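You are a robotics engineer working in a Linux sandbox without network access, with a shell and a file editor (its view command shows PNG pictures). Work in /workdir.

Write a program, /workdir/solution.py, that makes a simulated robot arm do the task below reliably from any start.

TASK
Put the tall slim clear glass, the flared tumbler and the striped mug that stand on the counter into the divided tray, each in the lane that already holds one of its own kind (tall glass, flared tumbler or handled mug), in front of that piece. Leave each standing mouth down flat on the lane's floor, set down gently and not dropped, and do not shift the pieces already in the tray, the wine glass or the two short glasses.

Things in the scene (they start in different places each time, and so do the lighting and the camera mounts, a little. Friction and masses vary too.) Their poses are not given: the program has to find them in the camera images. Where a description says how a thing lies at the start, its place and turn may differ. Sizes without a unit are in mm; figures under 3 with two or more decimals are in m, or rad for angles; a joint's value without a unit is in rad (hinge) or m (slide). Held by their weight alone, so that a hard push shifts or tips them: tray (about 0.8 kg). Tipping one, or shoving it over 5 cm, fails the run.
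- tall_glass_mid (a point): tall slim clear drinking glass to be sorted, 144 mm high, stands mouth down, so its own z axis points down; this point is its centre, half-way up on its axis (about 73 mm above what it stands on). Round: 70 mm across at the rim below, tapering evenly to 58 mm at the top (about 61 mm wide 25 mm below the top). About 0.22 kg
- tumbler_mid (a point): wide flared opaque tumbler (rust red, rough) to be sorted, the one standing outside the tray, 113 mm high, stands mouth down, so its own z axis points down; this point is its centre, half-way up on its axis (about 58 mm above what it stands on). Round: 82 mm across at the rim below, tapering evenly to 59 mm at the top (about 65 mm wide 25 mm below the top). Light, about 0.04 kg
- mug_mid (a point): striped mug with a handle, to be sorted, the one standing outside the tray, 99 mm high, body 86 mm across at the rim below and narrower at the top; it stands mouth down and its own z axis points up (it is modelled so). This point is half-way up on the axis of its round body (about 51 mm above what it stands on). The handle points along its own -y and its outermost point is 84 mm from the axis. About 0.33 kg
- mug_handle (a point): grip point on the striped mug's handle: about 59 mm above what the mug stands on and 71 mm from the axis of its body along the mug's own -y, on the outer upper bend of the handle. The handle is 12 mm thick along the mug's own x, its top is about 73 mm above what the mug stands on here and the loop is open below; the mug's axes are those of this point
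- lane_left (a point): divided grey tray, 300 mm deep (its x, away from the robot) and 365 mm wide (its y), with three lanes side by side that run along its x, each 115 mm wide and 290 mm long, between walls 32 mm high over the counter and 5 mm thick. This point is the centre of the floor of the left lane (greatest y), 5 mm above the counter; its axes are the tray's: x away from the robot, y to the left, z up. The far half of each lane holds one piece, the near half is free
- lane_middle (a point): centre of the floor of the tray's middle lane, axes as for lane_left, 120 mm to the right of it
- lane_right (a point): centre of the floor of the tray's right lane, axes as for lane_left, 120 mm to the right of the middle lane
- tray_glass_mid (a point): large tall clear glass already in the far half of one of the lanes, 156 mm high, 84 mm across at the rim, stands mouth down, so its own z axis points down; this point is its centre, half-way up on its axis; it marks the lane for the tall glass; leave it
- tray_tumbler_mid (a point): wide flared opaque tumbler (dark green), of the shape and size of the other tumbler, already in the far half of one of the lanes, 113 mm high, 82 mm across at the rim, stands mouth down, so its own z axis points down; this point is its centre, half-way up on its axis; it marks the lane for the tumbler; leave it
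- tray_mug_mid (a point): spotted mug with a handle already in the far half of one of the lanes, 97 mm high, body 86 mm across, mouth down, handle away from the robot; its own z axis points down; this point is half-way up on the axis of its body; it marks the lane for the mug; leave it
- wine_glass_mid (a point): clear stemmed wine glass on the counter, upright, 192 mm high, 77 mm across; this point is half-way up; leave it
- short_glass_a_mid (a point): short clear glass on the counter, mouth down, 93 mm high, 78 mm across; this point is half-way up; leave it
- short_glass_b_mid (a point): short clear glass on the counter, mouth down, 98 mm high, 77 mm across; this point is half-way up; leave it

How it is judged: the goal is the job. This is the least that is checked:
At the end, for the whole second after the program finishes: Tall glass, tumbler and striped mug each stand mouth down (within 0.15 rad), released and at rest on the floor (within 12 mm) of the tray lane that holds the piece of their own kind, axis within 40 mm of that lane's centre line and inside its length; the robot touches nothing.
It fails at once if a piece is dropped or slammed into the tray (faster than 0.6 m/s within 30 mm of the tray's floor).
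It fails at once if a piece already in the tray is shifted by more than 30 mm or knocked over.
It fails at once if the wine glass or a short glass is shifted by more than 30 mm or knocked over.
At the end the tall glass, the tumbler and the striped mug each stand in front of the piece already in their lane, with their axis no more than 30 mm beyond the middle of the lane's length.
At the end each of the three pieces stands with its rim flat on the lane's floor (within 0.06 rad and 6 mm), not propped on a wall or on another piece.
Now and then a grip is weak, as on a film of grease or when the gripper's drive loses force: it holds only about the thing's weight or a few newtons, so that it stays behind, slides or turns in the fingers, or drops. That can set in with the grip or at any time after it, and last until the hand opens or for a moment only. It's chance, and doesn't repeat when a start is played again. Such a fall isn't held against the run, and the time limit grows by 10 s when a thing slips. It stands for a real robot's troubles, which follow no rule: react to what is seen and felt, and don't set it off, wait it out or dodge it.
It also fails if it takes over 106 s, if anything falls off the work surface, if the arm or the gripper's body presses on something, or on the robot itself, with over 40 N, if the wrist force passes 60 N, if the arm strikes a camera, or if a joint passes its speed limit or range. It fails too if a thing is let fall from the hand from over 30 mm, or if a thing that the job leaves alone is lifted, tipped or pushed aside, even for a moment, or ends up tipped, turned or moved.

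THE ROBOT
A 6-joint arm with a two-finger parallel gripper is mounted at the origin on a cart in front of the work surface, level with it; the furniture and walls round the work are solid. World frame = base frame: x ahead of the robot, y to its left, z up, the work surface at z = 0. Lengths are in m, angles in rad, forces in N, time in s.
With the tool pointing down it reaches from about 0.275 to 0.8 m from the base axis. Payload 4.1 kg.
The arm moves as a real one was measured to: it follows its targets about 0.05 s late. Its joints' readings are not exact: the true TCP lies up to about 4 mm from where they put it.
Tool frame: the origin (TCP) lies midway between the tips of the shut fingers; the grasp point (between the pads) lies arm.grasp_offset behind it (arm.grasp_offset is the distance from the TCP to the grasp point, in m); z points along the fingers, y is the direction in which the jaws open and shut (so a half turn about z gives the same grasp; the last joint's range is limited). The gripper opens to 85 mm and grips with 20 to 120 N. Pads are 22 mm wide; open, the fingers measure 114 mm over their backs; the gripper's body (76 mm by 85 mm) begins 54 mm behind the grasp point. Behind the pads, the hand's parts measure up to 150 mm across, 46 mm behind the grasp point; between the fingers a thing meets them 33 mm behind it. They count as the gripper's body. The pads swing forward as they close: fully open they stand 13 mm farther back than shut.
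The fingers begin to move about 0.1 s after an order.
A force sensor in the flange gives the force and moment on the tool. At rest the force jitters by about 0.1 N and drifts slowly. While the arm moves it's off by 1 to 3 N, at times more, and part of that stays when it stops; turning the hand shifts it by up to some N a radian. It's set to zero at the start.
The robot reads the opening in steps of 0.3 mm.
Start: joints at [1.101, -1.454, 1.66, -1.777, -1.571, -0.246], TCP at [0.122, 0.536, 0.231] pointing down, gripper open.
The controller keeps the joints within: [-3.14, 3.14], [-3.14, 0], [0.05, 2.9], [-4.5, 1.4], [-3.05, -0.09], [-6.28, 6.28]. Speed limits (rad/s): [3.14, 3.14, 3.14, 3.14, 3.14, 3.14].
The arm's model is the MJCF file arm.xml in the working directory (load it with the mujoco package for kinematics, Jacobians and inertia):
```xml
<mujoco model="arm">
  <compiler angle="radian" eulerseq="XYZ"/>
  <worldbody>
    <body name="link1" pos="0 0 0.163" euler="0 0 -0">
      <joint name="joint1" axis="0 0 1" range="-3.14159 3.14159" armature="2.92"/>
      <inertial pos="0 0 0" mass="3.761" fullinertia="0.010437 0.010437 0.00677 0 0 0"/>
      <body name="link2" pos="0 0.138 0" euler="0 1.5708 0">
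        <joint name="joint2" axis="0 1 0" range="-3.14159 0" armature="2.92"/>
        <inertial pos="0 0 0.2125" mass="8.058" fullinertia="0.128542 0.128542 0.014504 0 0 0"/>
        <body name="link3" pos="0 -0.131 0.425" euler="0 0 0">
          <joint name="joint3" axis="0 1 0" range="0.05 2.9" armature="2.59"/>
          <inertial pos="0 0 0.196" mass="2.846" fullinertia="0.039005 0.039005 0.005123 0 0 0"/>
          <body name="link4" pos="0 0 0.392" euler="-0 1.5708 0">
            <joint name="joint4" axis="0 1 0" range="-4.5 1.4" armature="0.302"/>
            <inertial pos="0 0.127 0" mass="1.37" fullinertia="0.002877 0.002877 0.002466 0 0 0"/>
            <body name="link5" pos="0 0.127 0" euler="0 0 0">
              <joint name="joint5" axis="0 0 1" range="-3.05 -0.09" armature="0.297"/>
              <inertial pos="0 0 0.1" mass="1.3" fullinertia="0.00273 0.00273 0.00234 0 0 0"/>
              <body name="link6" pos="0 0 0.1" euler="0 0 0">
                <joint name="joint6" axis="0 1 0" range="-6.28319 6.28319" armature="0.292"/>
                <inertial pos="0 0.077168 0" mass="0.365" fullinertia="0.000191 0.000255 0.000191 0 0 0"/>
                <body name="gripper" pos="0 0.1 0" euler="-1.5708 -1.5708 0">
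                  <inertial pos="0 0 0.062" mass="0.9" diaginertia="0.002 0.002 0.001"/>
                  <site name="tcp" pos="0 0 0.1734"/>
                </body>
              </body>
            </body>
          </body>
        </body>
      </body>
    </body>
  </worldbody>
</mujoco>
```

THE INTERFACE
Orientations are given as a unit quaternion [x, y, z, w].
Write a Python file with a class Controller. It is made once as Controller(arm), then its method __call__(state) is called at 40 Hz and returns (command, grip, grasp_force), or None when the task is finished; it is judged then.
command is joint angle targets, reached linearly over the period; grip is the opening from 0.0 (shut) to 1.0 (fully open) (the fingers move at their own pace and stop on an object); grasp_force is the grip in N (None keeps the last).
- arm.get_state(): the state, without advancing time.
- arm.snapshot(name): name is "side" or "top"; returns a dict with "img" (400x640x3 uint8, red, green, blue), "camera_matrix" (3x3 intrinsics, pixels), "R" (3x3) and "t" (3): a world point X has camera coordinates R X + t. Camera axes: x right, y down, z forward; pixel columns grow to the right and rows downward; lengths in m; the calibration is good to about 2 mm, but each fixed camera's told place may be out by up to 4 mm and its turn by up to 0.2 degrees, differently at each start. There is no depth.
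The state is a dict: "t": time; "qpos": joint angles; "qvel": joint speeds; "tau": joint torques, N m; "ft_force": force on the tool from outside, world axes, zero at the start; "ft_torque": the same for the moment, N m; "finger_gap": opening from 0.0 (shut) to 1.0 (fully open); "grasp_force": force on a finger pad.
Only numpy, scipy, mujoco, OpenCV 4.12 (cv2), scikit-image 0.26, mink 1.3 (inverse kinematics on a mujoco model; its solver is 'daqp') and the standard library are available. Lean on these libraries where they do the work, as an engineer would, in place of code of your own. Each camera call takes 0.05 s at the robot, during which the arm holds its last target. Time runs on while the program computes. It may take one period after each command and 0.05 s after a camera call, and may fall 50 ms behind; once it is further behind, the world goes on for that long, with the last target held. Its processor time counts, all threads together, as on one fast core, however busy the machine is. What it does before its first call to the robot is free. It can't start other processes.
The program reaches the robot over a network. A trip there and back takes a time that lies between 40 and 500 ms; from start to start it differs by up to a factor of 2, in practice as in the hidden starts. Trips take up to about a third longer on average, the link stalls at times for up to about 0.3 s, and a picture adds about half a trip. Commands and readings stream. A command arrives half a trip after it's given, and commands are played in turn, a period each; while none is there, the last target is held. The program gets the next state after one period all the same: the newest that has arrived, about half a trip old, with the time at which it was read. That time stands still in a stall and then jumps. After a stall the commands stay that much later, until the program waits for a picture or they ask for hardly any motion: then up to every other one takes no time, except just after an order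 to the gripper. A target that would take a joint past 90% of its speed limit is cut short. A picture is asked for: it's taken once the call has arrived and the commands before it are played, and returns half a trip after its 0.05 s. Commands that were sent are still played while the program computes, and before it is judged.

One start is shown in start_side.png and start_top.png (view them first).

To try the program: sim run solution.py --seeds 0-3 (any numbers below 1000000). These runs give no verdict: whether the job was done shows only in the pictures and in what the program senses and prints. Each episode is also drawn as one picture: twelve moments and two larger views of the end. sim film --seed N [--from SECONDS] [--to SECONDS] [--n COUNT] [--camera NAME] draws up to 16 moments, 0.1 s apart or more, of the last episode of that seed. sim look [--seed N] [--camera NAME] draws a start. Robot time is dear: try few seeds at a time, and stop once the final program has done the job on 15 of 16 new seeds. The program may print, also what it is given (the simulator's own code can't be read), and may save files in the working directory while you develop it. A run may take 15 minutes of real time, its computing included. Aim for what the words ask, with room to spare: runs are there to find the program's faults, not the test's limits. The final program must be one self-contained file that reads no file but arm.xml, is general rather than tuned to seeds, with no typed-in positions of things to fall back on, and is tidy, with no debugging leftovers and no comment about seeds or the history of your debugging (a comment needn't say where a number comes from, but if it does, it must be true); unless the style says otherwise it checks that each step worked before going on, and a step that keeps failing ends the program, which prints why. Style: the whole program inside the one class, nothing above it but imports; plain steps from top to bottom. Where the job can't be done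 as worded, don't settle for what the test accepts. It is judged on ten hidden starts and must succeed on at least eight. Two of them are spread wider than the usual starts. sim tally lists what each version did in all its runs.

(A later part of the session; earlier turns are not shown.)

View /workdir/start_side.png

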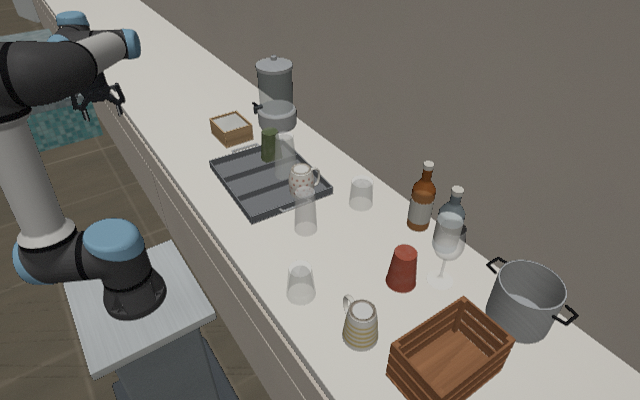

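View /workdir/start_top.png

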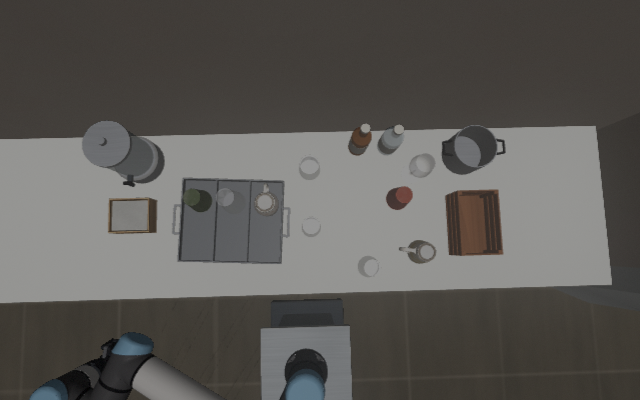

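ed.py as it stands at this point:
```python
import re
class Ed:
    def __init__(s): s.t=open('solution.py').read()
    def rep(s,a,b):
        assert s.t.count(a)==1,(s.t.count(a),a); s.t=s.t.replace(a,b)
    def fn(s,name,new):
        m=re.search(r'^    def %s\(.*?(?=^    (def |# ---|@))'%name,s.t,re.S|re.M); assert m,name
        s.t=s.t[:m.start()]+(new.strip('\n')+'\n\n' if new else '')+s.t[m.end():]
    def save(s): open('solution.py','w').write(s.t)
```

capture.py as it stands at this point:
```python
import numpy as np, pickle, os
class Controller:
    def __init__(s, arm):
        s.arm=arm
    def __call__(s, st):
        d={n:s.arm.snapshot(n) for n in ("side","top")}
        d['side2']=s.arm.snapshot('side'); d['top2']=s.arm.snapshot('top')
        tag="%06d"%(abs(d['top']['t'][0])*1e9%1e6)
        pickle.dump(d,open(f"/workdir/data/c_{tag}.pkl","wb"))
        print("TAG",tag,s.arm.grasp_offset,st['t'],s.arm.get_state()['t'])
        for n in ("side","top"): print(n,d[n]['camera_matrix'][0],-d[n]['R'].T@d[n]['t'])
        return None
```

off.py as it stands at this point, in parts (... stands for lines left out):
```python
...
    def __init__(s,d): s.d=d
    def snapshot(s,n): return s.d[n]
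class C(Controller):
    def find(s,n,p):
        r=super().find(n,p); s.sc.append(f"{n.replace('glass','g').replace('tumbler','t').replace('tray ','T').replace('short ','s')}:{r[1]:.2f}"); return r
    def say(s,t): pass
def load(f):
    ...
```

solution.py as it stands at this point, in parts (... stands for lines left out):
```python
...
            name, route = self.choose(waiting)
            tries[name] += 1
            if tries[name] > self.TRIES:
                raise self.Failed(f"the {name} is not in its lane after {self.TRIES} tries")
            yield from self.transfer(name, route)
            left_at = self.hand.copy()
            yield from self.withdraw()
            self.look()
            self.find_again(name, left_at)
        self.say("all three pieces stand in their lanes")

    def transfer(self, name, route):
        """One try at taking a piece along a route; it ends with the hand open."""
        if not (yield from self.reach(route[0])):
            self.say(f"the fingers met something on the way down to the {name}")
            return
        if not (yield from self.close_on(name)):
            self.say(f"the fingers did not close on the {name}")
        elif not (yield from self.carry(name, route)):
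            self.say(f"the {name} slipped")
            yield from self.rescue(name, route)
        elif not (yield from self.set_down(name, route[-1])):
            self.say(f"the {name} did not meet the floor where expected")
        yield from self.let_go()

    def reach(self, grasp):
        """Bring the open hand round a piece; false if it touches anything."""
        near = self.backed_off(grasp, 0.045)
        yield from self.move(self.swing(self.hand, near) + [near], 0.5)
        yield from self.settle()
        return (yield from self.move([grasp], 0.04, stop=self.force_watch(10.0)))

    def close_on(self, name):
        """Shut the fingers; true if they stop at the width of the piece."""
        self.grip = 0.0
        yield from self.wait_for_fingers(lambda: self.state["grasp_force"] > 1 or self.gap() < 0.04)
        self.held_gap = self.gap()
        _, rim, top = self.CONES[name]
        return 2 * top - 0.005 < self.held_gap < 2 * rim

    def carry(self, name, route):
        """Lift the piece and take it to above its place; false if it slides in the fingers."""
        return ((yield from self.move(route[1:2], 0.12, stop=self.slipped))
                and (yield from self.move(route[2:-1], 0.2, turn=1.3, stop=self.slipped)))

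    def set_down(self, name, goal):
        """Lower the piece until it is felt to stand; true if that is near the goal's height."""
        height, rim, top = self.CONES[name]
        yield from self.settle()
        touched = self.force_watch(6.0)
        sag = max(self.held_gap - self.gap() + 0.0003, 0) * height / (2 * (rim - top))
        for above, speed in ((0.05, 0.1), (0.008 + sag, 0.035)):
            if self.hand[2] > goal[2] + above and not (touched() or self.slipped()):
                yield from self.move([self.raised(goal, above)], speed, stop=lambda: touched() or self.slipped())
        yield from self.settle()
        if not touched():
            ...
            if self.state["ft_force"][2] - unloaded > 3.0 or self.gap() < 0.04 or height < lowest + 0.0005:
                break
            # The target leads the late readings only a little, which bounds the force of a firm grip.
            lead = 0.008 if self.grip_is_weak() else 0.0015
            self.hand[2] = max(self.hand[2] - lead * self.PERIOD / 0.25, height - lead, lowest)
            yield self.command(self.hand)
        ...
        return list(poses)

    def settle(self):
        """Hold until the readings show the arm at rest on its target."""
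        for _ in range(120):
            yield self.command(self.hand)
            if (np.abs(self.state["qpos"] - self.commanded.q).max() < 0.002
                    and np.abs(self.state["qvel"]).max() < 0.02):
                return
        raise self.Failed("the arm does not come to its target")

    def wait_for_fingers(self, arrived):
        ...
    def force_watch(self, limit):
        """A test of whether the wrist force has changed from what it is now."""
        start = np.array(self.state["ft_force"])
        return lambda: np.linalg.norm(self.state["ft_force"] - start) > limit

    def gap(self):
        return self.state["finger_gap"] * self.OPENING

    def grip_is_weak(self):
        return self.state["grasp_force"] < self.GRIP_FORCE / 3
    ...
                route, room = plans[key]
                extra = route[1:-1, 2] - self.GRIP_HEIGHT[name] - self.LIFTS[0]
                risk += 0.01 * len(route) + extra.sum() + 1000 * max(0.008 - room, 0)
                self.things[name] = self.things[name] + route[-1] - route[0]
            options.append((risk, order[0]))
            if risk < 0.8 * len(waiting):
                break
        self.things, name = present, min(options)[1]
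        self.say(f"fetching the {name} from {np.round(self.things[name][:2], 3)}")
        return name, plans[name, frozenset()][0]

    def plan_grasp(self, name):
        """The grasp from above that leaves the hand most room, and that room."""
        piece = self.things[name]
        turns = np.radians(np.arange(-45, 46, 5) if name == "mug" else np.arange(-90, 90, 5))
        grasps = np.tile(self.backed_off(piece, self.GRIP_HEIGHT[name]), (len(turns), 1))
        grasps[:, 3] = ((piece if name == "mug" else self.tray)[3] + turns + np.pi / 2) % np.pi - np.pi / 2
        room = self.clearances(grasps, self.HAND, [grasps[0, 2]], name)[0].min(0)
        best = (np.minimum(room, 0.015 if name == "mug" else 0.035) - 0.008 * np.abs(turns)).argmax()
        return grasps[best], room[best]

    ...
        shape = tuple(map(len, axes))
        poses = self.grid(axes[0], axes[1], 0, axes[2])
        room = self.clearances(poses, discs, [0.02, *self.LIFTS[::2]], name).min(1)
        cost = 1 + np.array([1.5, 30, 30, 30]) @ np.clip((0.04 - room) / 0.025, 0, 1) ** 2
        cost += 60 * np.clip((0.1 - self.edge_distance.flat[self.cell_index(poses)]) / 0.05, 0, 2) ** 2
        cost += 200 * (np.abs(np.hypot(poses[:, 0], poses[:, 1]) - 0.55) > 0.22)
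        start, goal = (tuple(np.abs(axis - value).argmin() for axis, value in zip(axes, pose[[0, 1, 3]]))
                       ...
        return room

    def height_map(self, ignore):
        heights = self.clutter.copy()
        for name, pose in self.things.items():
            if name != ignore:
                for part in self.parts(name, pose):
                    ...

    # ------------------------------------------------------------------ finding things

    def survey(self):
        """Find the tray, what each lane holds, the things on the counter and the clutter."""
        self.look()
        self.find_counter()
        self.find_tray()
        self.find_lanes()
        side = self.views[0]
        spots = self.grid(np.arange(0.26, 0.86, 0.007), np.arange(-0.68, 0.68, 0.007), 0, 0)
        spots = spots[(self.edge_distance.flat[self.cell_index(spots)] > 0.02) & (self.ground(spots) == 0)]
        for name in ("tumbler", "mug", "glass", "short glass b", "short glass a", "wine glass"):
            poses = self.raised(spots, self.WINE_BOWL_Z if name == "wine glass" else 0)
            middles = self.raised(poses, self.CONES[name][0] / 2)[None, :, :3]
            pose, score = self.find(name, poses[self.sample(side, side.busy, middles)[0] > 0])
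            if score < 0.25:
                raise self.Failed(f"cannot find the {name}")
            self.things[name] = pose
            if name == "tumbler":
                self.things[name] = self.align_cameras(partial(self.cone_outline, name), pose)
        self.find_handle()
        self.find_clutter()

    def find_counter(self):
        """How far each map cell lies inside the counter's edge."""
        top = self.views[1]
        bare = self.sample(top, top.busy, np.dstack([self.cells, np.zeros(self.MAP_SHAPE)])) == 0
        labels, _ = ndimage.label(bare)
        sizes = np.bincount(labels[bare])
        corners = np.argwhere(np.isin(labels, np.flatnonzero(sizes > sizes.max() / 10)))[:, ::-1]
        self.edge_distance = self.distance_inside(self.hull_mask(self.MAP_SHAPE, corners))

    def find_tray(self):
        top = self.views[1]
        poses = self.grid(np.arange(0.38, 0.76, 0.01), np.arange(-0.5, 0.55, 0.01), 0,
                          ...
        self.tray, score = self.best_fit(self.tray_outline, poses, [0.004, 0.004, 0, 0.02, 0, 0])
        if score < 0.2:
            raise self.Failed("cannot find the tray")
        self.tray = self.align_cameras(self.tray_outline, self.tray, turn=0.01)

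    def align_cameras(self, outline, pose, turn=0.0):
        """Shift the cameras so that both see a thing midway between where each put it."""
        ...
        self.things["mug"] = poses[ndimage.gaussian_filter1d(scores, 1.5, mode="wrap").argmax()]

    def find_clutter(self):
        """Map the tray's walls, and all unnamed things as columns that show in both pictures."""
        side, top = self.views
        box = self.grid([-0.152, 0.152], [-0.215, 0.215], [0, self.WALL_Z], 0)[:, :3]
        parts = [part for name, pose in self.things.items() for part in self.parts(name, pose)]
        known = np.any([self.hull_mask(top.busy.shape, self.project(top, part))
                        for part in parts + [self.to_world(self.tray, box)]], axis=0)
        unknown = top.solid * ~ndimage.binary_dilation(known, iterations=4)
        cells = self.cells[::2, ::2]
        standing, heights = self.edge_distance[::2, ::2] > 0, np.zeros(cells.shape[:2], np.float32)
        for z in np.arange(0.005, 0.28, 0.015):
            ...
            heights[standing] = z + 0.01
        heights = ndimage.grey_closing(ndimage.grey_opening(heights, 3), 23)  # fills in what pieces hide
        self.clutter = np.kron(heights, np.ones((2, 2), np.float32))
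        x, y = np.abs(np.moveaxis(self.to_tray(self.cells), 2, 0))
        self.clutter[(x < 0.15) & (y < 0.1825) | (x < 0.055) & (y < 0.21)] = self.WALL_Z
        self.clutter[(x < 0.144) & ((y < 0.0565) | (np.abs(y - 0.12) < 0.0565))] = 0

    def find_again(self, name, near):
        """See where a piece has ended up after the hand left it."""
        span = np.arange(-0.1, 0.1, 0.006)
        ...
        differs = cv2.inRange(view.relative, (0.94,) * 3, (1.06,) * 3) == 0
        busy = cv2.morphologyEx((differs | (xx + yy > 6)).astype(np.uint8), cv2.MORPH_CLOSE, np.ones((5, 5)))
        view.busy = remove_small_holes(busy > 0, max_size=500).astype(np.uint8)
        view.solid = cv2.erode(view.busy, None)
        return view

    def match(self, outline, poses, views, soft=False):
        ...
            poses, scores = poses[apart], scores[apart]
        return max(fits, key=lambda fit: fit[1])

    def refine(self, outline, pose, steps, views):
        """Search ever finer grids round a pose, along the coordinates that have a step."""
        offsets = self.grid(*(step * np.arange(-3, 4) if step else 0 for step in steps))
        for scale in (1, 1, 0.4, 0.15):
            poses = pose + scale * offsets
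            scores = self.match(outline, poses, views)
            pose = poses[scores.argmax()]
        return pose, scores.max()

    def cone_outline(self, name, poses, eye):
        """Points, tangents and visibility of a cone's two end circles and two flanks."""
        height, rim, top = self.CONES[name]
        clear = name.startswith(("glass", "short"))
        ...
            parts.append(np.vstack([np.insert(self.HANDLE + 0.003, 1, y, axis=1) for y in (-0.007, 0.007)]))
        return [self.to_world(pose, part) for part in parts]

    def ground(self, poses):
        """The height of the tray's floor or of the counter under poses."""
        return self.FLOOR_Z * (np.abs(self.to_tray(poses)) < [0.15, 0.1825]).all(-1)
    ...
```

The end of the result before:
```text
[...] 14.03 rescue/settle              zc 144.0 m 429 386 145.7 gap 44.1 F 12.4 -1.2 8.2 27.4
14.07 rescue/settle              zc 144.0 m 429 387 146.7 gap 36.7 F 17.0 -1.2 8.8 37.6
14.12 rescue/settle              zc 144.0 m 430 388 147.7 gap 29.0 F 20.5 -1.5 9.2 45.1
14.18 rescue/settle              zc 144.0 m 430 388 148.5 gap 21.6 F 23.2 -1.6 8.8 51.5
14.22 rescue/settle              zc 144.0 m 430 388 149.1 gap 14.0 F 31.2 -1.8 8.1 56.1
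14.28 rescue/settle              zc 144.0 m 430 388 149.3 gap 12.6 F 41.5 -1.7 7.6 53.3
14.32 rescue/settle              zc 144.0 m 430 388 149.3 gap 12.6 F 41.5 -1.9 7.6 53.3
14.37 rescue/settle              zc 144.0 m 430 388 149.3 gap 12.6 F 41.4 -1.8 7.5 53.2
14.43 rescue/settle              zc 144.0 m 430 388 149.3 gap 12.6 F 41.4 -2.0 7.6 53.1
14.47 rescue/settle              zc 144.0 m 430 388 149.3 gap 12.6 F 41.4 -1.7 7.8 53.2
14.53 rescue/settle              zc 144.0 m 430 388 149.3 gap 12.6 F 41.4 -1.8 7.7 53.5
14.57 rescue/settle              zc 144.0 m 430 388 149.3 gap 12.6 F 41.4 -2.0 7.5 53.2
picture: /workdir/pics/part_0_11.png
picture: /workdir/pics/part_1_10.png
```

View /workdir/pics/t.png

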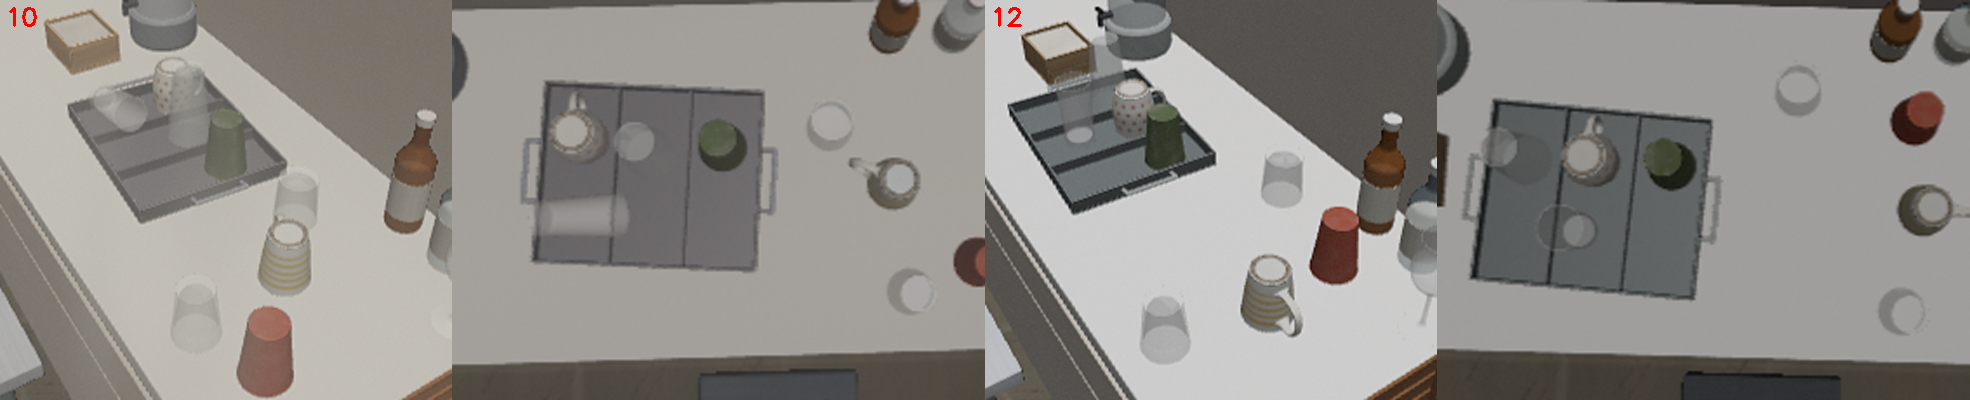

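```bash
cd /workdir; cat > e3.py <<'E'
from ed import Ed
e=Ed()
e.rep('''            yield from self.transfer(name, route)
            left_at = self.hand.copy()
            yield from self.withdraw()
            self.look()
            self.find_again(name, left_at)
''','''            set_down = yield from self.transfer(name, route)
            left_at = self.hand.copy()
            yield from self.let_go()
            yield from self.withdraw()
            self.find_again(name, left_at, set_down)
''')
e.rep('''                raise self.Failed(f"the {name} is not in its lane after {self.TRIES} tries")
''','''                raise self.Failed(f"the {name} is not in its lane after {self.TRIES} tries")
            self.say(f"fetching the {name}")
''')
e.rep('''        self.say(f"fetching the {name} from {np.round(self.things[name][:2], 3)}")\n''','')
e.fn('transfer','''
    def transfer(self, name, route):
        """One try at taking a piece along a route; true if the hand has stood it down firmly."""
        if not (yield from self.reach(route[0])):
            self.say(f"the fingers met something on the way down to the {name}")
            return False
        if not (yield from self.close_on(name)):
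            self.say(f"the fingers have no firm hold of the {name}")
            return False
        if not (yield from self.carry(name, route)):
            self.say(f"the {name} slipped on the way")
        if not (yield from self.set_down(name)):
            self.say(f"the {name} was not felt to meet the ground as it should")
            return False
        return True
''')
e.fn('reach','''
    def reach(self, grasp):
        """Bring the open hand round a piece, stepping aside if a finger lands on its top."""
        near = self.backed_off(grasp, 0.037)
        above = self.backed_off(grasp, 0.08)
        yield from self.move(self.swing(self.hand, above) + [above, near], 0.45)
        for _ in range(3):
            yield from self.settle()
            moment = np.array(self.state["ft_torque"])
            if not (yield from self.feel_forward(0.014, lead=0.003)):
                return (yield from self.move([self.backed_off(near, -0.037)], 0.035, self.force_watch(10.0)))
            forward, sideways, _ = self.rotation(grasp).T
            near[:3] += 0.006 * np.sign((self.state["ft_torque"] - moment) @ forward) * sideways
            yield from self.move([self.backed_off(self.hand, 0.006), near], 0.04)
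        return False
''')
e.fn('close_on','''
    def close_on(self, name):
        """Grip a piece; the fingers aim just inside its top, so they cannot shut over it if it falls."""
        _, rim, top = self.CONES[name]
        self.grip = (2 * top - 0.008) / self.OPENING
        yield from self.wait_for_fingers(lambda: self.state["grasp_force"] > 1 or self.hand_is_empty())
        self.held_gap = self.gap()
        return self.held_gap < 2 * rim and not self.is_slipping()
''')
e.fn('carry','''
    def carry(self, name, route):
        """Take the piece to above its place. If it slips, stop at the first spot where it can stand."""
        free = self.clearances(route, self.discs(name, route[0]), [0.008], name)[0].min(0) > 0.01

        def must_stop(rest):
            can_stand = free[np.linalg.norm(route[:, :2] - rest[:2], axis=1).argmin()]
            return self.hand_is_empty() or bumped(rest) or (self.is_slipping() and can_stand)

        if not (yield from self.move(route[1:2], 0.1, lambda rest: self.is_slipping())):
            return False
        bumped = self.force_watch(15.0)
        return (yield from self.move(route[2:-1], 0.2, must_stop))
''')
e.fn('set_down','''
    def set_down(self, name):
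        """Lower the piece until it is felt to stand; true if that is at the right height."""
        if self.hand_is_empty():
            return False
        standing = self.ground(self.hand) + self.GRIP_HEIGHT[name]
        spare = self.hand[2] - standing - self.LIFTS[0]
        if spare > 0.005:
            yield from self.move([self.raised(self.hand, -spare)], 0.12, lambda rest: self.hand_is_empty())
        yield from self.settle()
        touched = ((yield from self.feel_forward(self.hand[2] - standing - 0.004, lead=0.003))
                   or (yield from self.feel_forward(0.012, lead=0.0015)))
        return touched and abs(self.hand[2] - standing) < 0.007 and not self.is_slipping()
''')
e.fn('feel_down','')
e.fn('rescue','')
e.fn('move','''
    def move(self, poses, speed, stop=lambda rest: False):
        """Go smoothly through the poses; brake and return false once `stop(resting pose)` is true."""
        path = np.vstack([self.hand, *poses])
        legs = np.diff(path, axis=0)
        times = np.maximum(np.linalg.norm(legs[:, :3], axis=1) / speed,
                           np.linalg.norm(legs[:, 3:], axis=1) / self.TURN_SPEED)
        ticks = np.r_[0, np.cumsum(times + 1e-9)] / self.PERIOD
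        blend = 9 if speed > 0.15 else 5
        path = self.interpolate(np.arange(-blend, ticks[-1] + blend + 1), ticks, path)
        path = ndimage.gaussian_filter1d(path, blend / 2, axis=0, mode="nearest", radius=blend)
        slowing = np.cumsum(np.linspace(1, 0, 2 + int(speed * 30))[1:])
        for tick, pose in enumerate(path):
            yield self.command(pose)
            braking = self.interpolate(tick + slowing, np.arange(len(path)), path)
            if stop(braking[-1]):
                for slower in braking:
                    yield self.command(slower)
                return False
        return True

    def feel_forward(self, distance, lead):
        """Creep along the fingers; stop and return true on meeting something.

        The target never runs more than `lead` ahead of the late readings, which bounds the force.
        """
        start, back, gone = self.hand, self.rotation(self.hand)[:, 2], 0.0
        for _ in range(600):
            reached = (start[:3] - self.measured_hand()[:3]) @ back
            if (self.state["ft_force"] - self.resting_force) @ back > 4.0:
                yield self.command(self.backed_off(start, -reached))
                return True
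            if gone >= distance or self.hand_is_empty():
                return False
            gone = min(gone + lead * self.PERIOD / 0.22, reached + lead)
            yield self.command(self.backed_off(start, -gone))
        raise self.Failed("the arm does not follow its target")
''')
e.rep('''                    and np.abs(self.state["qvel"]).max() < 0.02):
''','''                    and np.abs(self.state["qvel"]).max() < 0.02):
                self.resting_force = np.array(self.state["ft_force"])
''')
e.rep("show the arm at rest on its target.","show the arm at rest on its target, and note the force there.")
e.rep("return lambda: np.linalg","return lambda rest: np.linalg")
e.rep("    TRIES = 4\n","    TURN_SPEED = 1.4\n    TRIES = 4\n")
e.fn('grip_is_weak','''
    def hand_is_empty(self):
        return self.grip < 1 and self.gap() < self.grip * self.OPENING + 0.001
''')
e.fn('slipped','''
    def is_slipping(self):
        """The grip has lost its force, or has narrowed because the tapered piece slid down."""
        return self.state["grasp_force"] < self.GRIP_FORCE / 3 or self.gap() < self.held_gap - 0.0012
''')
e.rep("                self.things[name] = self.things[name] + route[-1] - route[0]\n",
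"""                self.things[name] = self.raised(route[-1], -self.GRIP_HEIGHT[name])
                self.things[name][3] += present[name][3] - route[0, 3]
""")
e.rep('''        room = self.clearances(grasps, self.HAND, [grasps[0, 2]], name)[0].min(0)
''','''        hand = np.array(self.HAND)
        x, y, z = self.to_world(grasps, hand[:, [0, 1, 3]]).reshape(-1, 3).T
        discs = np.c_[x, y, np.tile(hand[:, 2], len(grasps)), z.round(3)]
        room = self.clearances(np.zeros((1, 6)), discs, [0], name).reshape(len(grasps), -1).min(1)
''')
e.rep("The grasp from above that","The grasp along the piece's axis that")
e.rep("np.array([1.5, 30, 30, 30])","np.array([4, 40, 30, 30])")
e.rep("60 * np.clip((0.1 - self.edge_distance.flat[self.cell_index(poses)]) / 0.05, 0, 2)","60 * np.clip((0.09 - self.edge_distance.flat[self.cell_index(poses)]) / 0.05, 0, 2)")
e.rep('''radius=3)

''','''radius=3)
        route[:, 4:] = 0

''')
e.rep("        heights = self.clutter.copy()\n","        heights = np.maximum(self.clutter, self.walls)\n")
e.rep('''        x, y = np.abs(np.moveaxis(self.to_tray(self.cells), 2, 0))
        self.clutter[(x < 0.15) & (y < 0.1825) | (x < 0.055) & (y < 0.21)] = self.WALL_Z
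        self.clutter[(x < 0.144) & ((y < 0.0565) | (np.abs(y - 0.12) < 0.0565))] = 0
''','')
e.rep("Map the tray's walls, and all unnamed things as","Map all unnamed things as")
e.fn('survey','''
    def survey(self):
        """Find the tray, what each lane holds, the things on the counter and the clutter."""
        self.look()
        self.find_counter()
        spots = self.grid(np.arange(0.26, 0.86, 0.007), np.arange(-0.68, 0.68, 0.007), 0, 0)
        spots = spots[self.edge_distance.flat[self.cell_index(spots)] > 0.02]
        self.find_on_counter("tumbler", spots)
        self.align_cameras("tumbler")
        self.find_tray()
        self.find_lanes()
        for name in ("mug", "glass", "short glass b", "short glass a", "wine glass"):
            self.find_on_counter(name, spots[self.ground(spots) == 0])
        self.find_handle()
        self.find_clutter()

    def find_on_counter(self, name, spots):
        """Fit a thing at the spots that have its colour: red, see-through, or at least not bare."""
        side, top = self.views
        poses = self.raised(spots, self.WINE_BOWL_Z if name == "wine glass" else 0)
        middles = self.raised(poses, self.CONES[name][0] / 2)[None, :, :3]
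        poses = poses[self.sample(side, side.busy, middles)[0] > 0]
        colours = self.sample(top, top.relative, self.to_world(poses, self.ring(0.025, 0.01)))
        if name == "tumbler":
            poses = poses[(colours[..., 0] > 1.2 * colours[..., 1]).mean(1) > 0.6]
        elif "glass" in name:
            poses = poses[(colours.min(2) > 0.66).mean(1) > 0.7]
        self.things[name], score = self.find(name, poses)
        if score < 0.25:
            raise self.Failed(f"cannot find the {name}")
''')
e.rep('''        self.tray = self.align_cameras(self.tray_outline, self.tray, turn=0.01)
''','''        x, y = np.abs(np.moveaxis(self.to_tray(self.cells), 2, 0))
        body, handles = (x < 0.15) & (y < 0.1825), (x < 0.055) & (y < 0.21)
        floors = (x < 0.144) & ((y < 0.0565) | (np.abs(y - 0.12) < 0.0565))
        self.walls = np.float32(self.WALL_Z) * ((body | handles) & ~floors)
''')
e.fn('align_cameras','''
    def align_cameras(self, name):
        """Shift the cameras so that both see a thing between the places where each put it."""
        outline, steps = partial(self.cone_outline, name), [0.003, 0.003, 0, 0, 0, 0]
        seen = np.array([self.refine(outline, self.things[name], steps, [view])[0] for view in self.views])
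        self.things[name] = np.average(seen, axis=0, weights=[0.45, 0.55])
        self.camera_shifts = (self.things[name] - seen)[:, :3]
        for view, shift in zip(self.views, self.camera_shifts):
            view.centre += shift
''')
e.fn('find','''
    def find(self, name, poses, steps=(0.002, 0.002, 0, 0, 0, 0)):
        """The best fit of a thing near any of the poses that nothing else takes up, and its match."""
        for other, pose in self.things.items():
            if other != name:
                poses = poses[np.linalg.norm(poses[:, :2] - pose[:2], axis=1) > 0.055]
        return self.best_fit(partial(self.cone_outline, name), poses, steps)
''')
e.fn('find_again','''
    def find_again(self, name, near, set_down):
        """See where a piece has ended up; unless it was set down, it may lean on a wall of the tray."""
        before = self.views[1]
        self.look()
        top = self.views[1]
        changed = cv2.blur(np.abs(top.relative - before.relative).max(2), (3, 3)) > 0.025
        vacated = self.silhouette(top, self.parts(name, self.things[name]))
        if not set_down:
            self.find_tray()

        span = np.arange(-0.018, 0.02, 0.006) if set_down else np.arange(-0.2, 0.2, 0.006)
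        spots = self.grid(near[0] + span, near[1] + span, 0, 0)
        spots[:, 2] = self.ground(spots)
        if not set_down:
            possible = cv2.dilate((changed | vacated).astype(np.uint8), np.ones((9, 9)))
            spots = spots[self.sample(top, possible, self.raised(spots, 0.03)[None, :, :3])[0] > 0]
        pose, score = self.find(name, spots)
        if not set_down:
            leaning, leaning_score = self.find_leaning(name, spots)
            if leaning_score > score and np.linalg.norm(leaning[4:]) > 0.09:
                pose, score = leaning, leaning_score

        # The fit has to account for what has changed round about, too.
        nearby = self.silhouette(top, [self.ring(0.15, 0) + [near[0], near[1], 0]])
        if score < 0.22 or (changed & nearby & ~vacated & ~self.silhouette(top, self.parts(name, pose))).sum() > 1500:
            raise self.Failed(f"the {name} has fallen over or is lost")
        self.things[name] = pose
        if name == "mug":
            self.find_handle()
        x, y = 1000 * (self.to_tray(pose) - [0, self.lane[name]])
        self.say(f"the {name} {'leans' if pose[4:].any() else 'stands'} ({x:.0f}, {y:.0f}) mm from its lane's centre")

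    def find_leaning(self, name, spots):
        """The best fit of a piece with one side of its rim up on a wall, and its match."""
        spots = spots[(np.abs(self.to_tray(spots)) < [0.2, 0.26]).all(1)]
        leans = [[0, 0, self.CONES[name][1] * np.sin(tilt), 0, tilt * np.cos(way), tilt * np.sin(way)]
                 for tilt in (0.18, 0.35, 0.52) for way in self.tray[3] + np.radians(np.arange(0, 360, 30))]
        return self.find(name, (spots[:, None] + leans).reshape(-1, 6), (0.003, 0.003, 0.003, 0, 0.05, 0.05))
''')
# simpler, and checked against recorded pictures below
e.rep('''        # The fit has to account for what has changed round about, too.
        nearby = self.silhouette(top, [self.ring(0.15, 0) + [near[0], near[1], 0]])
        if score < 0.22 or (changed & nearby & ~vacated & ~self.silhouette(top, self.parts(name, pose))).sum() > 1500:
''','''        if score < (0.22 if set_down else 0.27):
''')
e.rep('''        known = np.any([self.hull_mask(top.busy.shape, self.project(top, part))
                        for part in parts + [self.to_world(self.tray, box)]], axis=0)
        unknown = top.solid * ~ndimage.binary_dilation(known, iterations=4)
''','''        unknown = cv2.erode(top.busy, None) * ~self.silhouette(top, parts + [self.to_world(self.tray, box)])
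''')
e.rep("        view.solid = cv2.erode(view.busy, None)\n","")
e.rep('''    def ground(self''','''    def silhouette(self, view, parts):
        """The pixels that the parts cover, with a small border."""
        masks = [self.hull_mask(view.busy.shape, self.project(view, part)) for part in parts]
        return ndimage.binary_dilation(np.any(masks, axis=0), iterations=4)

    def ground(self''')
e.fn('refine','''
    def refine(self, outline, pose, steps, views):
        """Search ever finer grids round a pose, along the coordinates that have a step."""
        reach = 3 if np.count_nonzero(steps) <= 2 else 1
        offsets = self.grid(*(step * np.arange(-reach, reach + 1) if step else 0 for step in steps))
        for scale in (1, 1, 0.6, 0.4, 0.25, 0.15):
            poses = pose + scale * offsets
            scores = self.match(outline, poses, views)
            pose = poses[scores.argmax()]
        return pose, scores.max()
''')
e.save()
E
python e3.py
sed -i 's/def find(s,n,p):/def find(s,n,p,*a):/; s/super().find(n,p)/super().find(n,p,*a)/' off.py
sim run capture.py --seeds 20-43 > last.txt; awk '/^seed/{s=$2; sub(":","",s)} /TAG/{print "mv data/c_"$2".pkl data/s"s".pkl"}' last.txt | sh
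OMP_NUM_THREADS=1 python off.py data/s??.pkl data/s?.pkl | sed 's/T[a-z]*:-1.00//g'
```

```text
data/s20.pkl 1.4s t:0.65 Tg:0.27 Tg:0.44 Tg:0.31   Tt:0.46 Tmug:0.43 Tmug:0.30  mug:0.42 g:0.43 sg b:0.34 sg a:0.33 wine g:0.37 tray [0.531 0.166 0.005] [0.353] [-0.7 -1.2]
   mug 0.6s room 0.061 lift 0.052 at [-0.044  0.   ] 0.015   glass 0.4s room 0.037 lift 0.052 at [-0.086 -0.   ] 0.023   tumbler 0.2s room 0.059 lift 0.052 at [-0.042  0.   ] 0.017
data/s21.pkl 2.1s t:0.51 Tg:0.21 Tg:0.28 Tg:0.37  Tt:0.53  Tmug:0.41  Tmug:0.37 mug:0.59 g:0.40 sg b:0.45 sg a:0.46 wine g:0.43 tray [ 0.579  0.177 -0.083] [0.449] [4.3 3.4]
   mug 0.6s room 0.034 lift 0.052 at [-0.072  0.   ] 0.015   tumbler 0.3s room 0.075 lift 0.052 at [-0.066  0.   ] 0.017   glass 0.2s room 0.091 lift 0.052 at [-0.086  0.   ] 0.023
data/s22.pkl 2.1s t:0.60 Tg:0.24 Tg:0.35 Tg:0.23 Tt:0.52    Tmug:0.26 Tmug:0.47 mug:0.59 g:0.53 sg b:0.45 sg a:0.46 wine g:0.46 tray [0.55  0.215 0.027] [0.494] [-1.5 -2.4]
   glass 1.8s room 0.061 lift 0.052 at [-0.086 -0.   ] 0.023   mug 0.8s room 0.100 lift 0.052 at [-0.042 -0.   ] 0.013   tumbler 0.2s room 0.052 lift 0.052 at [-0.088  0.   ] 0.017
data/s23.pkl 2.2s t:0.61 Tg:0.23 Tg:0.24 Tg:0.37 Tt:0.39    Tmug:0.42 Tmug:0.25 mug:0.49 g:0.40 sg b:0.42 sg a:0.45 wine g:0.43 tray [ 0.603  0.162 -0.083] [0.452] [ 1.4 -1.4]
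   mug 1.3s room 0.037 lift 0.052 at [-0.078  0.   ] 0.015   tumbler 0.4s room 0.038 lift 0.052 at [-0.056 -0.   ] 0.017   glass 0.2s room 0.036 lift 0.052 at [-0.072  0.   ] 0.023
data/s24.pkl 2.2s t:0.47 Tg:0.42 Tg:0.29 Tg:0.26  Tt:0.52  Tmug:0.30 Tmug:0.23 Tmug:0.46 mug:0.61 g:0.49 sg b:0.44 sg a:0.48 wine g:0.46 tray [0.547 0.137 0.005] [0.464] [-1.6  3.9]
   tumbler 1.3s room 0.053 lift 0.052 at [-0.09 -0.  ] 0.015   glass 0.4s room 0.050 lift 0.052 at [-0.078  0.002] 0.021   mug 0.2s room 0.073 lift 0.052 at [-0.042  0.   ] 0.013
data/s25.pkl 2.1s t:0.58 Tg:0.21 Tg:0.29 Tg:0.31   Tt:0.55 Tmug:0.38 Tmug:0.19  mug:0.56 g:0.45 sg b:0.42 sg a:0.51 wine g:0.45 tray [ 0.553  0.239 -0.026] [0.487] [-4.3 -3.3]
   mug 0.6s room 0.055 lift 0.052 at [-0.088 -0.002] 0.013   glass 0.4s room 0.038 lift 0.052 at [-0.048  0.   ] 0.023   tumbler 0.2s room 0.042 lift 0.052 at [-0.046  0.   ] 0.017
data/s26.pkl 2.2s t:0.48 Tg:0.24 Tg:0.24 Tg:0.34 Tt:0.48    Tmug:0.44 Tmug:0.33 mug:0.56 g:0.49 sg b:0.44 sg a:0.38 wine g:0.45 tray [0.514 0.192 0.037] [0.466] [-2.9  3.9]
   mug 1.4s room 0.053 lift 0.052 at [-0.042 -0.   ] 0.015   tumbler 0.4s room 0.048 lift 0.052 at [-0.088 -0.   ] 0.017   glass 0.2s room 0.060 lift 0.052 at [-0.05  0.  ] 0.023
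data/s27.pkl 2.3s t:0.58 Tg:0.30 Tg:0.18 Tg:0.30   Tt:0.53 Tmug:0.13 Tmug:0.43  mug:0.60 g:0.50 sg b:0.45 sg a:0.48 wine g:0.41 tray [ 0.546  0.222 -0.032] [0.473] [3.3 1.4]
   glass 0.6s room 0.035 lift 0.052 at [-0.082 -0.   ] 0.023   mug 0.4s room 0.030 lift 0.052 at [-0.068  0.   ] 0.015   tumbler 0.2s room 0.039 lift 0.052 at [-0.078  0.   ] 0.017
data/s28.pkl 2.1s t:0.56 Tg:0.19 Tg:0.28 Tg:0.36  Tt:0.51  Tmug:0.39  Tmug:0.27 mug:0.56 g:0.45 sg b:0.44 sg a:0.46 wine g:0.55 tray [ 0.577  0.184 -0.095] [0.463] [2.6 2.8]
   tumbler 1.3s room 0.035 lift 0.052 at [-0.088 -0.   ] 0.017   mug 0.4s room 0.016 lift 0.052 at [-0.048  0.   ] 0.014   glass 0.2s room 0.102 lift 0.052 at [-0.062  0.   ] 0.023
data/s29.pkl 2.1s t:0.66 Tg:0.15 Tg:0.24 Tg:0.35 Tt:0.43    Tmug:0.40 Tmug:0.29 mug:0.56 g:0.45 sg b:0.45 sg a:0.50 wine g:0.48 tray [ 0.519  0.25  -0.043] [0.486] [-1.1  0.2]
   tumbler 0.6s room 0.036 lift 0.052 at [-0.086  0.   ] 0.016   mug 0.4s room 0.020 lift 0.052 at [-0.048 -0.   ] 0.015   glass 0.2s room 0.097 lift 0.052 at [-0.086 -0.   ] 0.023
data/s30.pkl 2.2s t:0.59 Tg:0.41 Tg:0.31 Tg:0.29  Tt:0.49  Tmug:0.19  Tmug:0.47 mug:0.49 g:0.45 sg b:0.41 sg a:0.36 wine g:0.52 tray [0.578 0.165 0.017] [0.459] [-2.8 -2.4]
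   tumbler 1.3s room 0.044 lift 0.052 at [-0.054  0.   ] 0.017   glass 0.4s room 0.037 lift 0.052 at [-0.056 -0.   ] 0.023   mug 0.2s room 0.032 lift 0.052 at [-0.088 -0.002] 0.013
data/s31.pkl 2.2s t:0.50 Tg:0.19 Tg:0.29 Tg:0.36  Tt:0.56  Tmug:0.39  Tmug:0.29 mug:0.58 g:0.49 sg b:0.44 sg a:0.43 wine g:0.41 tray [ 0.558  0.214 -0.007] [0.477] [3.8 2.2]
   mug 0.6s room 0.069 lift 0.052 at [-0.042 -0.   ] 0.015   tumbler 0.4s room 0.125 lift 0.052 at [-0.086  0.   ] 0.017   glass 0.2s room 0.054 lift 0.052 at [-0.044  0.   ] 0.023
data/s32.pkl 2.2s t:0.63 Tg:0.19 Tg:0.31 Tg:0.31   Tt:0.55 Tmug:0.41 Tmug:0.20  mug:0.56 g:0.53 sg b:0.44 sg a:0.41 wine g:0.45 tray [ 0.515  0.273 -0.039] [0.465] [0.5 2.5]
   mug 0.6s room 0.084 lift 0.052 at [-0.086  0.   ] 0.015   glass 0.4s room 0.097 lift 0.052 at [-0.088 -0.   ] 0.023   tumbler 0.2s room 0.032 lift 0.052 at [-0.08 -0.  ] 0.017
data/s33.pkl 2.1s t:0.70 Tg:0.18 Tg:0.29 Tg:0.41  Tt:0.49  Tmug:0.40  Tmug:0.28 mug:0.49 g:0.50 sg b:0.43 sg a:0.45 wine g:0.40 tray [ 0.502  0.271 -0.049] [0.466] [ 0.  -0.2]
   mug 0.6s room 0.098 lift 0.052 at [-0.08  0.  ] 0.014   tumbler 0.4s room 0.035 lift 0.052 at [-0.066  0.   ] 0.017   glass 0.2s room 0.057 lift 0.052 at [-0.068  0.   ] 0.023
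data/s34.pkl 2.2s t:0.64 Tg:0.28 Tg:0.33 Tg:0.23 Tt:0.53    Tmug:0.19 Tmug:0.45 mug:0.63 g:0.50 sg b:0.45 sg a:0.40 wine g:0.43 tray [0.565 0.167 0.03 ] [0.495] [-2.  -1.7]
   tumbler 0.6s room 0.067 lift 0.052 at [-0.044  0.   ] 0.017   glass 0.4s room 0.058 lift 0.052 at [-0.048 -0.   ] 0.023   mug 0.2s room 0.048 lift 0.052 at [-0.088  0.   ] 0.013
data/s35.pkl 2.2s t:0.68 Tg:0.32 Tg:0.28 Tg:0.27  Tt:0.45  Tmug:0.17  Tmug:0.47 mug:0.62 g:0.52 sg b:0.47 sg a:0.52 wine g:0.52 tray [0.459 0.283 0.085] [0.436] [ 0.3 -0.2]
   glass 0.7s room 0.082 lift 0.052 at [-0.074  0.   ] 0.023   tumbler 0.4s room 0.035 lift 0.052 at [-0.056 -0.   ] 0.017   mug 0.2s room 0.016 lift 0.052 at [-0.084 -0.   ] 0.015
data/s36.pkl 2.2s t:0.57 Tg:0.27 Tg:0.24 Tg:0.36 Tt:0.51    Tmug:0.46 Tmug:0.34 mug:0.59 g:0.51 sg b:0.49 sg a:0.44 wine g:0.51 tray [ 0.511  0.162 -0.026] [0.479] [-1.3 -3.1]
   tumbler 2.4s room 0.018 lift 0.125 at [-0.086 -0.   ] 0.017   mug 0.4s room 0.015 lift 0.052 at [-0.088  0.   ] 0.015   glass 0.2s room 0.081 lift 0.052 at [-0.086  0.   ] 0.023
data/s37.pkl 2.2s t:0.60 Tg:0.20 Tg:0.38 Tg:0.21 Tt:0.48    Tmug:0.18 Tmug:0.46 mug:0.62 g:0.40 sg b:0.45 sg a:0.49 wine g:0.42 tray [0.533 0.266 0.039] [0.465] [ 1.8 -1.7]
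   tumbler 0.6s room 0.036 lift 0.052 at [-0.062  0.   ] 0.017   glass 0.4s room 0.092 lift 0.052 at [-0.064  0.   ] 0.023   mug 0.2s room 0.108 lift 0.052 at [-0.044 -0.   ] 0.013
data/s38.pkl 2.1s t:0.66 Tg:0.27 Tg:0.21 Tg:0.31   Tt:0.55 Tmug:0.13 Tmug:0.42  mug:0.60 g:0.47 sg b:0.45 sg a:0.45 wine g:0.46 tray [0.489 0.283 0.026] [0.51] [-1.2  1.3]
   glass 0.7s room 0.028 lift 0.052 at [-0.088  0.   ] 0.023   mug 0.4s room 0.050 lift 0.052 at [-0.042  0.   ] 0.013   tumbler 0.2s room 0.117 lift 0.052 at [-0.086  0.   ] 0.016
data/s39.pkl 2.2s t:0.62 Tg:0.21 Tg:0.32 Tg:0.30   Tt:0.53 Tmug:0.40 Tmug:0.24  mug:0.53 g:0.53 sg b:0.43 sg a:0.41 wine g:0.47 tray [ 0.589  0.183 -0.039] [0.459] [ 0.7 -0.4]
   mug 0.6s room 0.018 lift 0.052 at [-0.088  0.   ] 0.015   glass 0.3s room 0.105 lift 0.052 at [-0.084  0.   ] 0.023   tumbler 0.2s room 0.114 lift 0.052 at [-0.076 -0.   ] 0.017
data/s40.pkl 2.2s t:0.53 Tg:0.22 Tg:0.30 Tg:0.22 Tt:0.43    Tmug:0.17 Tmug:0.40 mug:0.58 g:0.43 sg b:0.44 sg a:0.48 wine g:0.44 tray [ 0.528  0.25  -0.094] [0.492] [-4.2 -3.8]
   tumbler 0.7s room 0.036 lift 0.052 at [-0.076  0.   ] 0.017   glass 0.4s room 0.110 lift 0.052 at [-0.086 -0.   ] 0.022   mug 0.2s room 0.032 lift 0.052 at [-0.042  0.   ] 0.015
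data/s41.pkl 2.1s t:0.67 Tg:0.26 Tg:0.22 Tg:0.38 Tt:0.47    Tmug:0.43 Tmug:0.25 mug:0.60 g:0.47 sg b:0.47 sg a:0.45 wine g:0.48 tray [0.585 0.185 0.066] [0.484] [-1.2  1.4]
   mug 1.4s room 0.042 lift 0.052 at [-0.082  0.   ] 0.015   tumbler 0.4s room 0.057 lift 0.052 at [-0.046  0.   ] 0.017   glass 0.2s room 0.109 lift 0.052 at [-0.084  0.   ] 0.023
data/s42.pkl 2.2s t:0.56 Tg:0.31 Tg:0.26 Tg:0.21  Tt:0.48  Tmug:0.18  Tmug:0.42 mug:0.58 g:0.49 sg b:0.45 sg a:0.39 wine g:0.49 tray [0.547 0.262 0.039] [0.496] [-2.4 -3.7]
   glass 0.6s room 0.062 lift 0.052 at [-0.086  0.   ] 0.023   tumbler 0.4s room 0.035 lift 0.052 at [-0.044  0.   ] 0.017   mug 0.2s room 0.061 lift 0.052 at [-0.088  0.   ] 0.013
data/s43.pkl 2.2s t:0.61 Tg:0.40 Tg:0.28 Tg:0.26  Tt:0.47  Tmug:0.18  Tmug:0.48 mug:0.58 g:0.46 sg b:0.45 sg a:0.44 wine g:0.50 tray [0.536 0.224 0.072] [0.451] [-1.6  1.4]
   glass 0.6s room 0.074 lift 0.052 at [-0.058 -0.   ] 0.023   tumbler 0.4s room 0.036 lift 0.052 at [-0.062 -0.   ] 0.017   mug 0.2s room 0.034 lift 0.052 at [-0.086  0.   ] 0.014
data/s0.pkl 2.2s t:0.54 Tg:0.23 Tg:0.37 Tg:0.20 Tt:0.49    Tmug:0.16 Tmug:0.43 mug:0.56 g:0.46 sg b:0.48 sg a:0.38 wine g:0.47 tray [ 0.588  0.193 -0.096] [0.455] [ 3.4 -0.5]
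   tumbler 0.6s room 0.050 lift 0.052 at [-0.076  0.   ] 0.017   glass 0.4s room 0.022 lift 0.052 at [-0.07 -0.  ] 0.023   mug 0.2s room 0.016 lift 0.052 at [-0.042 -0.   ] 0.015
data/s1.pkl 2.1s t:0.48 Tg:0.39 Tg:0.21 Tg:0.31   Tt:0.57 Tmug:0.14 Tmug:0.42  mug:0.62 g:0.51 sg b:0.46 sg a:0.45 wine g:0.42 tray [0.571 0.177 0.089] [0.483] [-2.1  4.3]
   glass 0.6s room 0.030 lift 0.052 at [-0.076 -0.   ] 0.023   mug 0.4s room 0.068 lift 0.052 at [-0.042  0.   ] 0.013   tumbler 0.2s room 0.112 lift 0.052 at [-0.084 -0.   ] 0.017
data/s2.pkl 2.1s t:0.53 Tg:0.19 Tg:0.38 Tg:0.33   Tt:0.56 Tmug:0.39 Tmug:0.35  mug:0.59 g:0.49 sg b:0.44 sg a:0.50 wine g:0.44 tray [ 0.505  0.119 -0.08 ] [0.454] [ 0.3 -4. ]
   mug 2.4s room 0.018 lift 0.125 at [-0.086 -0.   ] 0.015   glass 0.7s room 0.032 lift 0.125 at [-0.086 -0.   ] 0.023   tumbler 0.2s room 0.050 lift 0.052 at [-0.078 -0.   ] 0.017
data/s3.pkl 2.2s t:0.67 Tg:0.20 Tg:0.32 Tg:0.41  Tt:0.50  Tmug:0.41 Tmug:0.10 Tmug:0.32 mug:0.61 g:0.44 sg b:0.48 sg a:0.46 wine g:0.46 tray [0.523 0.21  0.008] [0.454] [ 0.2 -1.3]
   tumbler 1.8s room 0.077 lift 0.052 at [-0.052 -0.   ] 0.017   glass 0.8s room 0.100 lift 0.052 at [-0.054 -0.   ] 0.023   mug 0.2s room 0.084 lift 0.052 at [-0.09 -0.  ] 0.013
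data/s4.pkl 2.2s t:0.53 Tg:0.34 Tg:0.17 Tg:0.27   Tt:0.52 Tmug:0.15 Tmug:0.44  mug:0.55 g:0.44 sg b:0.46 sg a:0.49 wine g:0.48 tray [ 0.575  0.202 -0.088] [0.482] [-1.   4.2]
   glass 0.6s room 0.123 lift 0.052 at [-0.07  0.  ] 0.023   mug 0.4s room 0.016 lift 0.052 at [-0.042 -0.   ] 0.015   tumbler 0.2s room 0.055 lift 0.052 at [-0.058 -0.   ] 0.017
data/s5.pkl 2.2s t:0.64 Tg:0.22 Tg:0.34 Tg:0.23 Tt:0.54    Tmug:0.24 Tmug:0.49 mug:0.61 g:0.52 sg b:0.43 sg a:0.42 wine g:0.41 tray [ 0.6    0.163 -0.044] [0.448] [ 0.2 -0.6]
   tumbler 0.6s room 0.037 lift 0.052 at [-0.064 -0.   ] 0.017   glass 0.4s room 0.041 lift 0.052 at [-0.062 -0.   ] 0.023   mug 0.2s room 0.050 lift 0.052 at [-0.042 -0.002] 0.013
data/s6.pkl 2.2s t:0.59 Tg:0.22 Tg:0.32 Tg:0.33   Tt:0.56 Tmug:0.39 Tmug:0.21  mug:0.64 g:0.43 sg b:0.46 sg a:0.48 wine g:0.49 tray [ 0.551  0.233 -0.024] [0.491] [-3.4 -2.7]
   mug 0.6s room 0.039 lift 0.052 at [-0.088 -0.   ] 0.013   glass 0.4s room 0.138 lift 0.052 at [-0.06 -0.  ] 0.023   tumbler 0.2s room 0.045 lift 0.052 at [-0.042  0.   ] 0.017
data/s7.pkl 2.2s t:0.64 Tg:0.20 Tg:0.29 Tg:0.40  Tt:0.53  Tmug:0.39  Tmug:0.33 mug:0.55 g:0.44 sg b:0.45 sg a:0.37 wine g:0.49 tray [ 0.522  0.205 -0.055] [0.469] [ 0.4 -1.7]
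   mug 0.6s room 0.016 lift 0.052 at [-0.086  0.   ] 0.015   tumbler 0.3s room 0.035 lift 0.052 at [-0.084 -0.   ] 0.017   glass 0.2s room 0.081 lift 0.052 at [-0.08 -0.  ] 0.023
[0.122 0.536 0.25  1.347 0.    0.   ]
```

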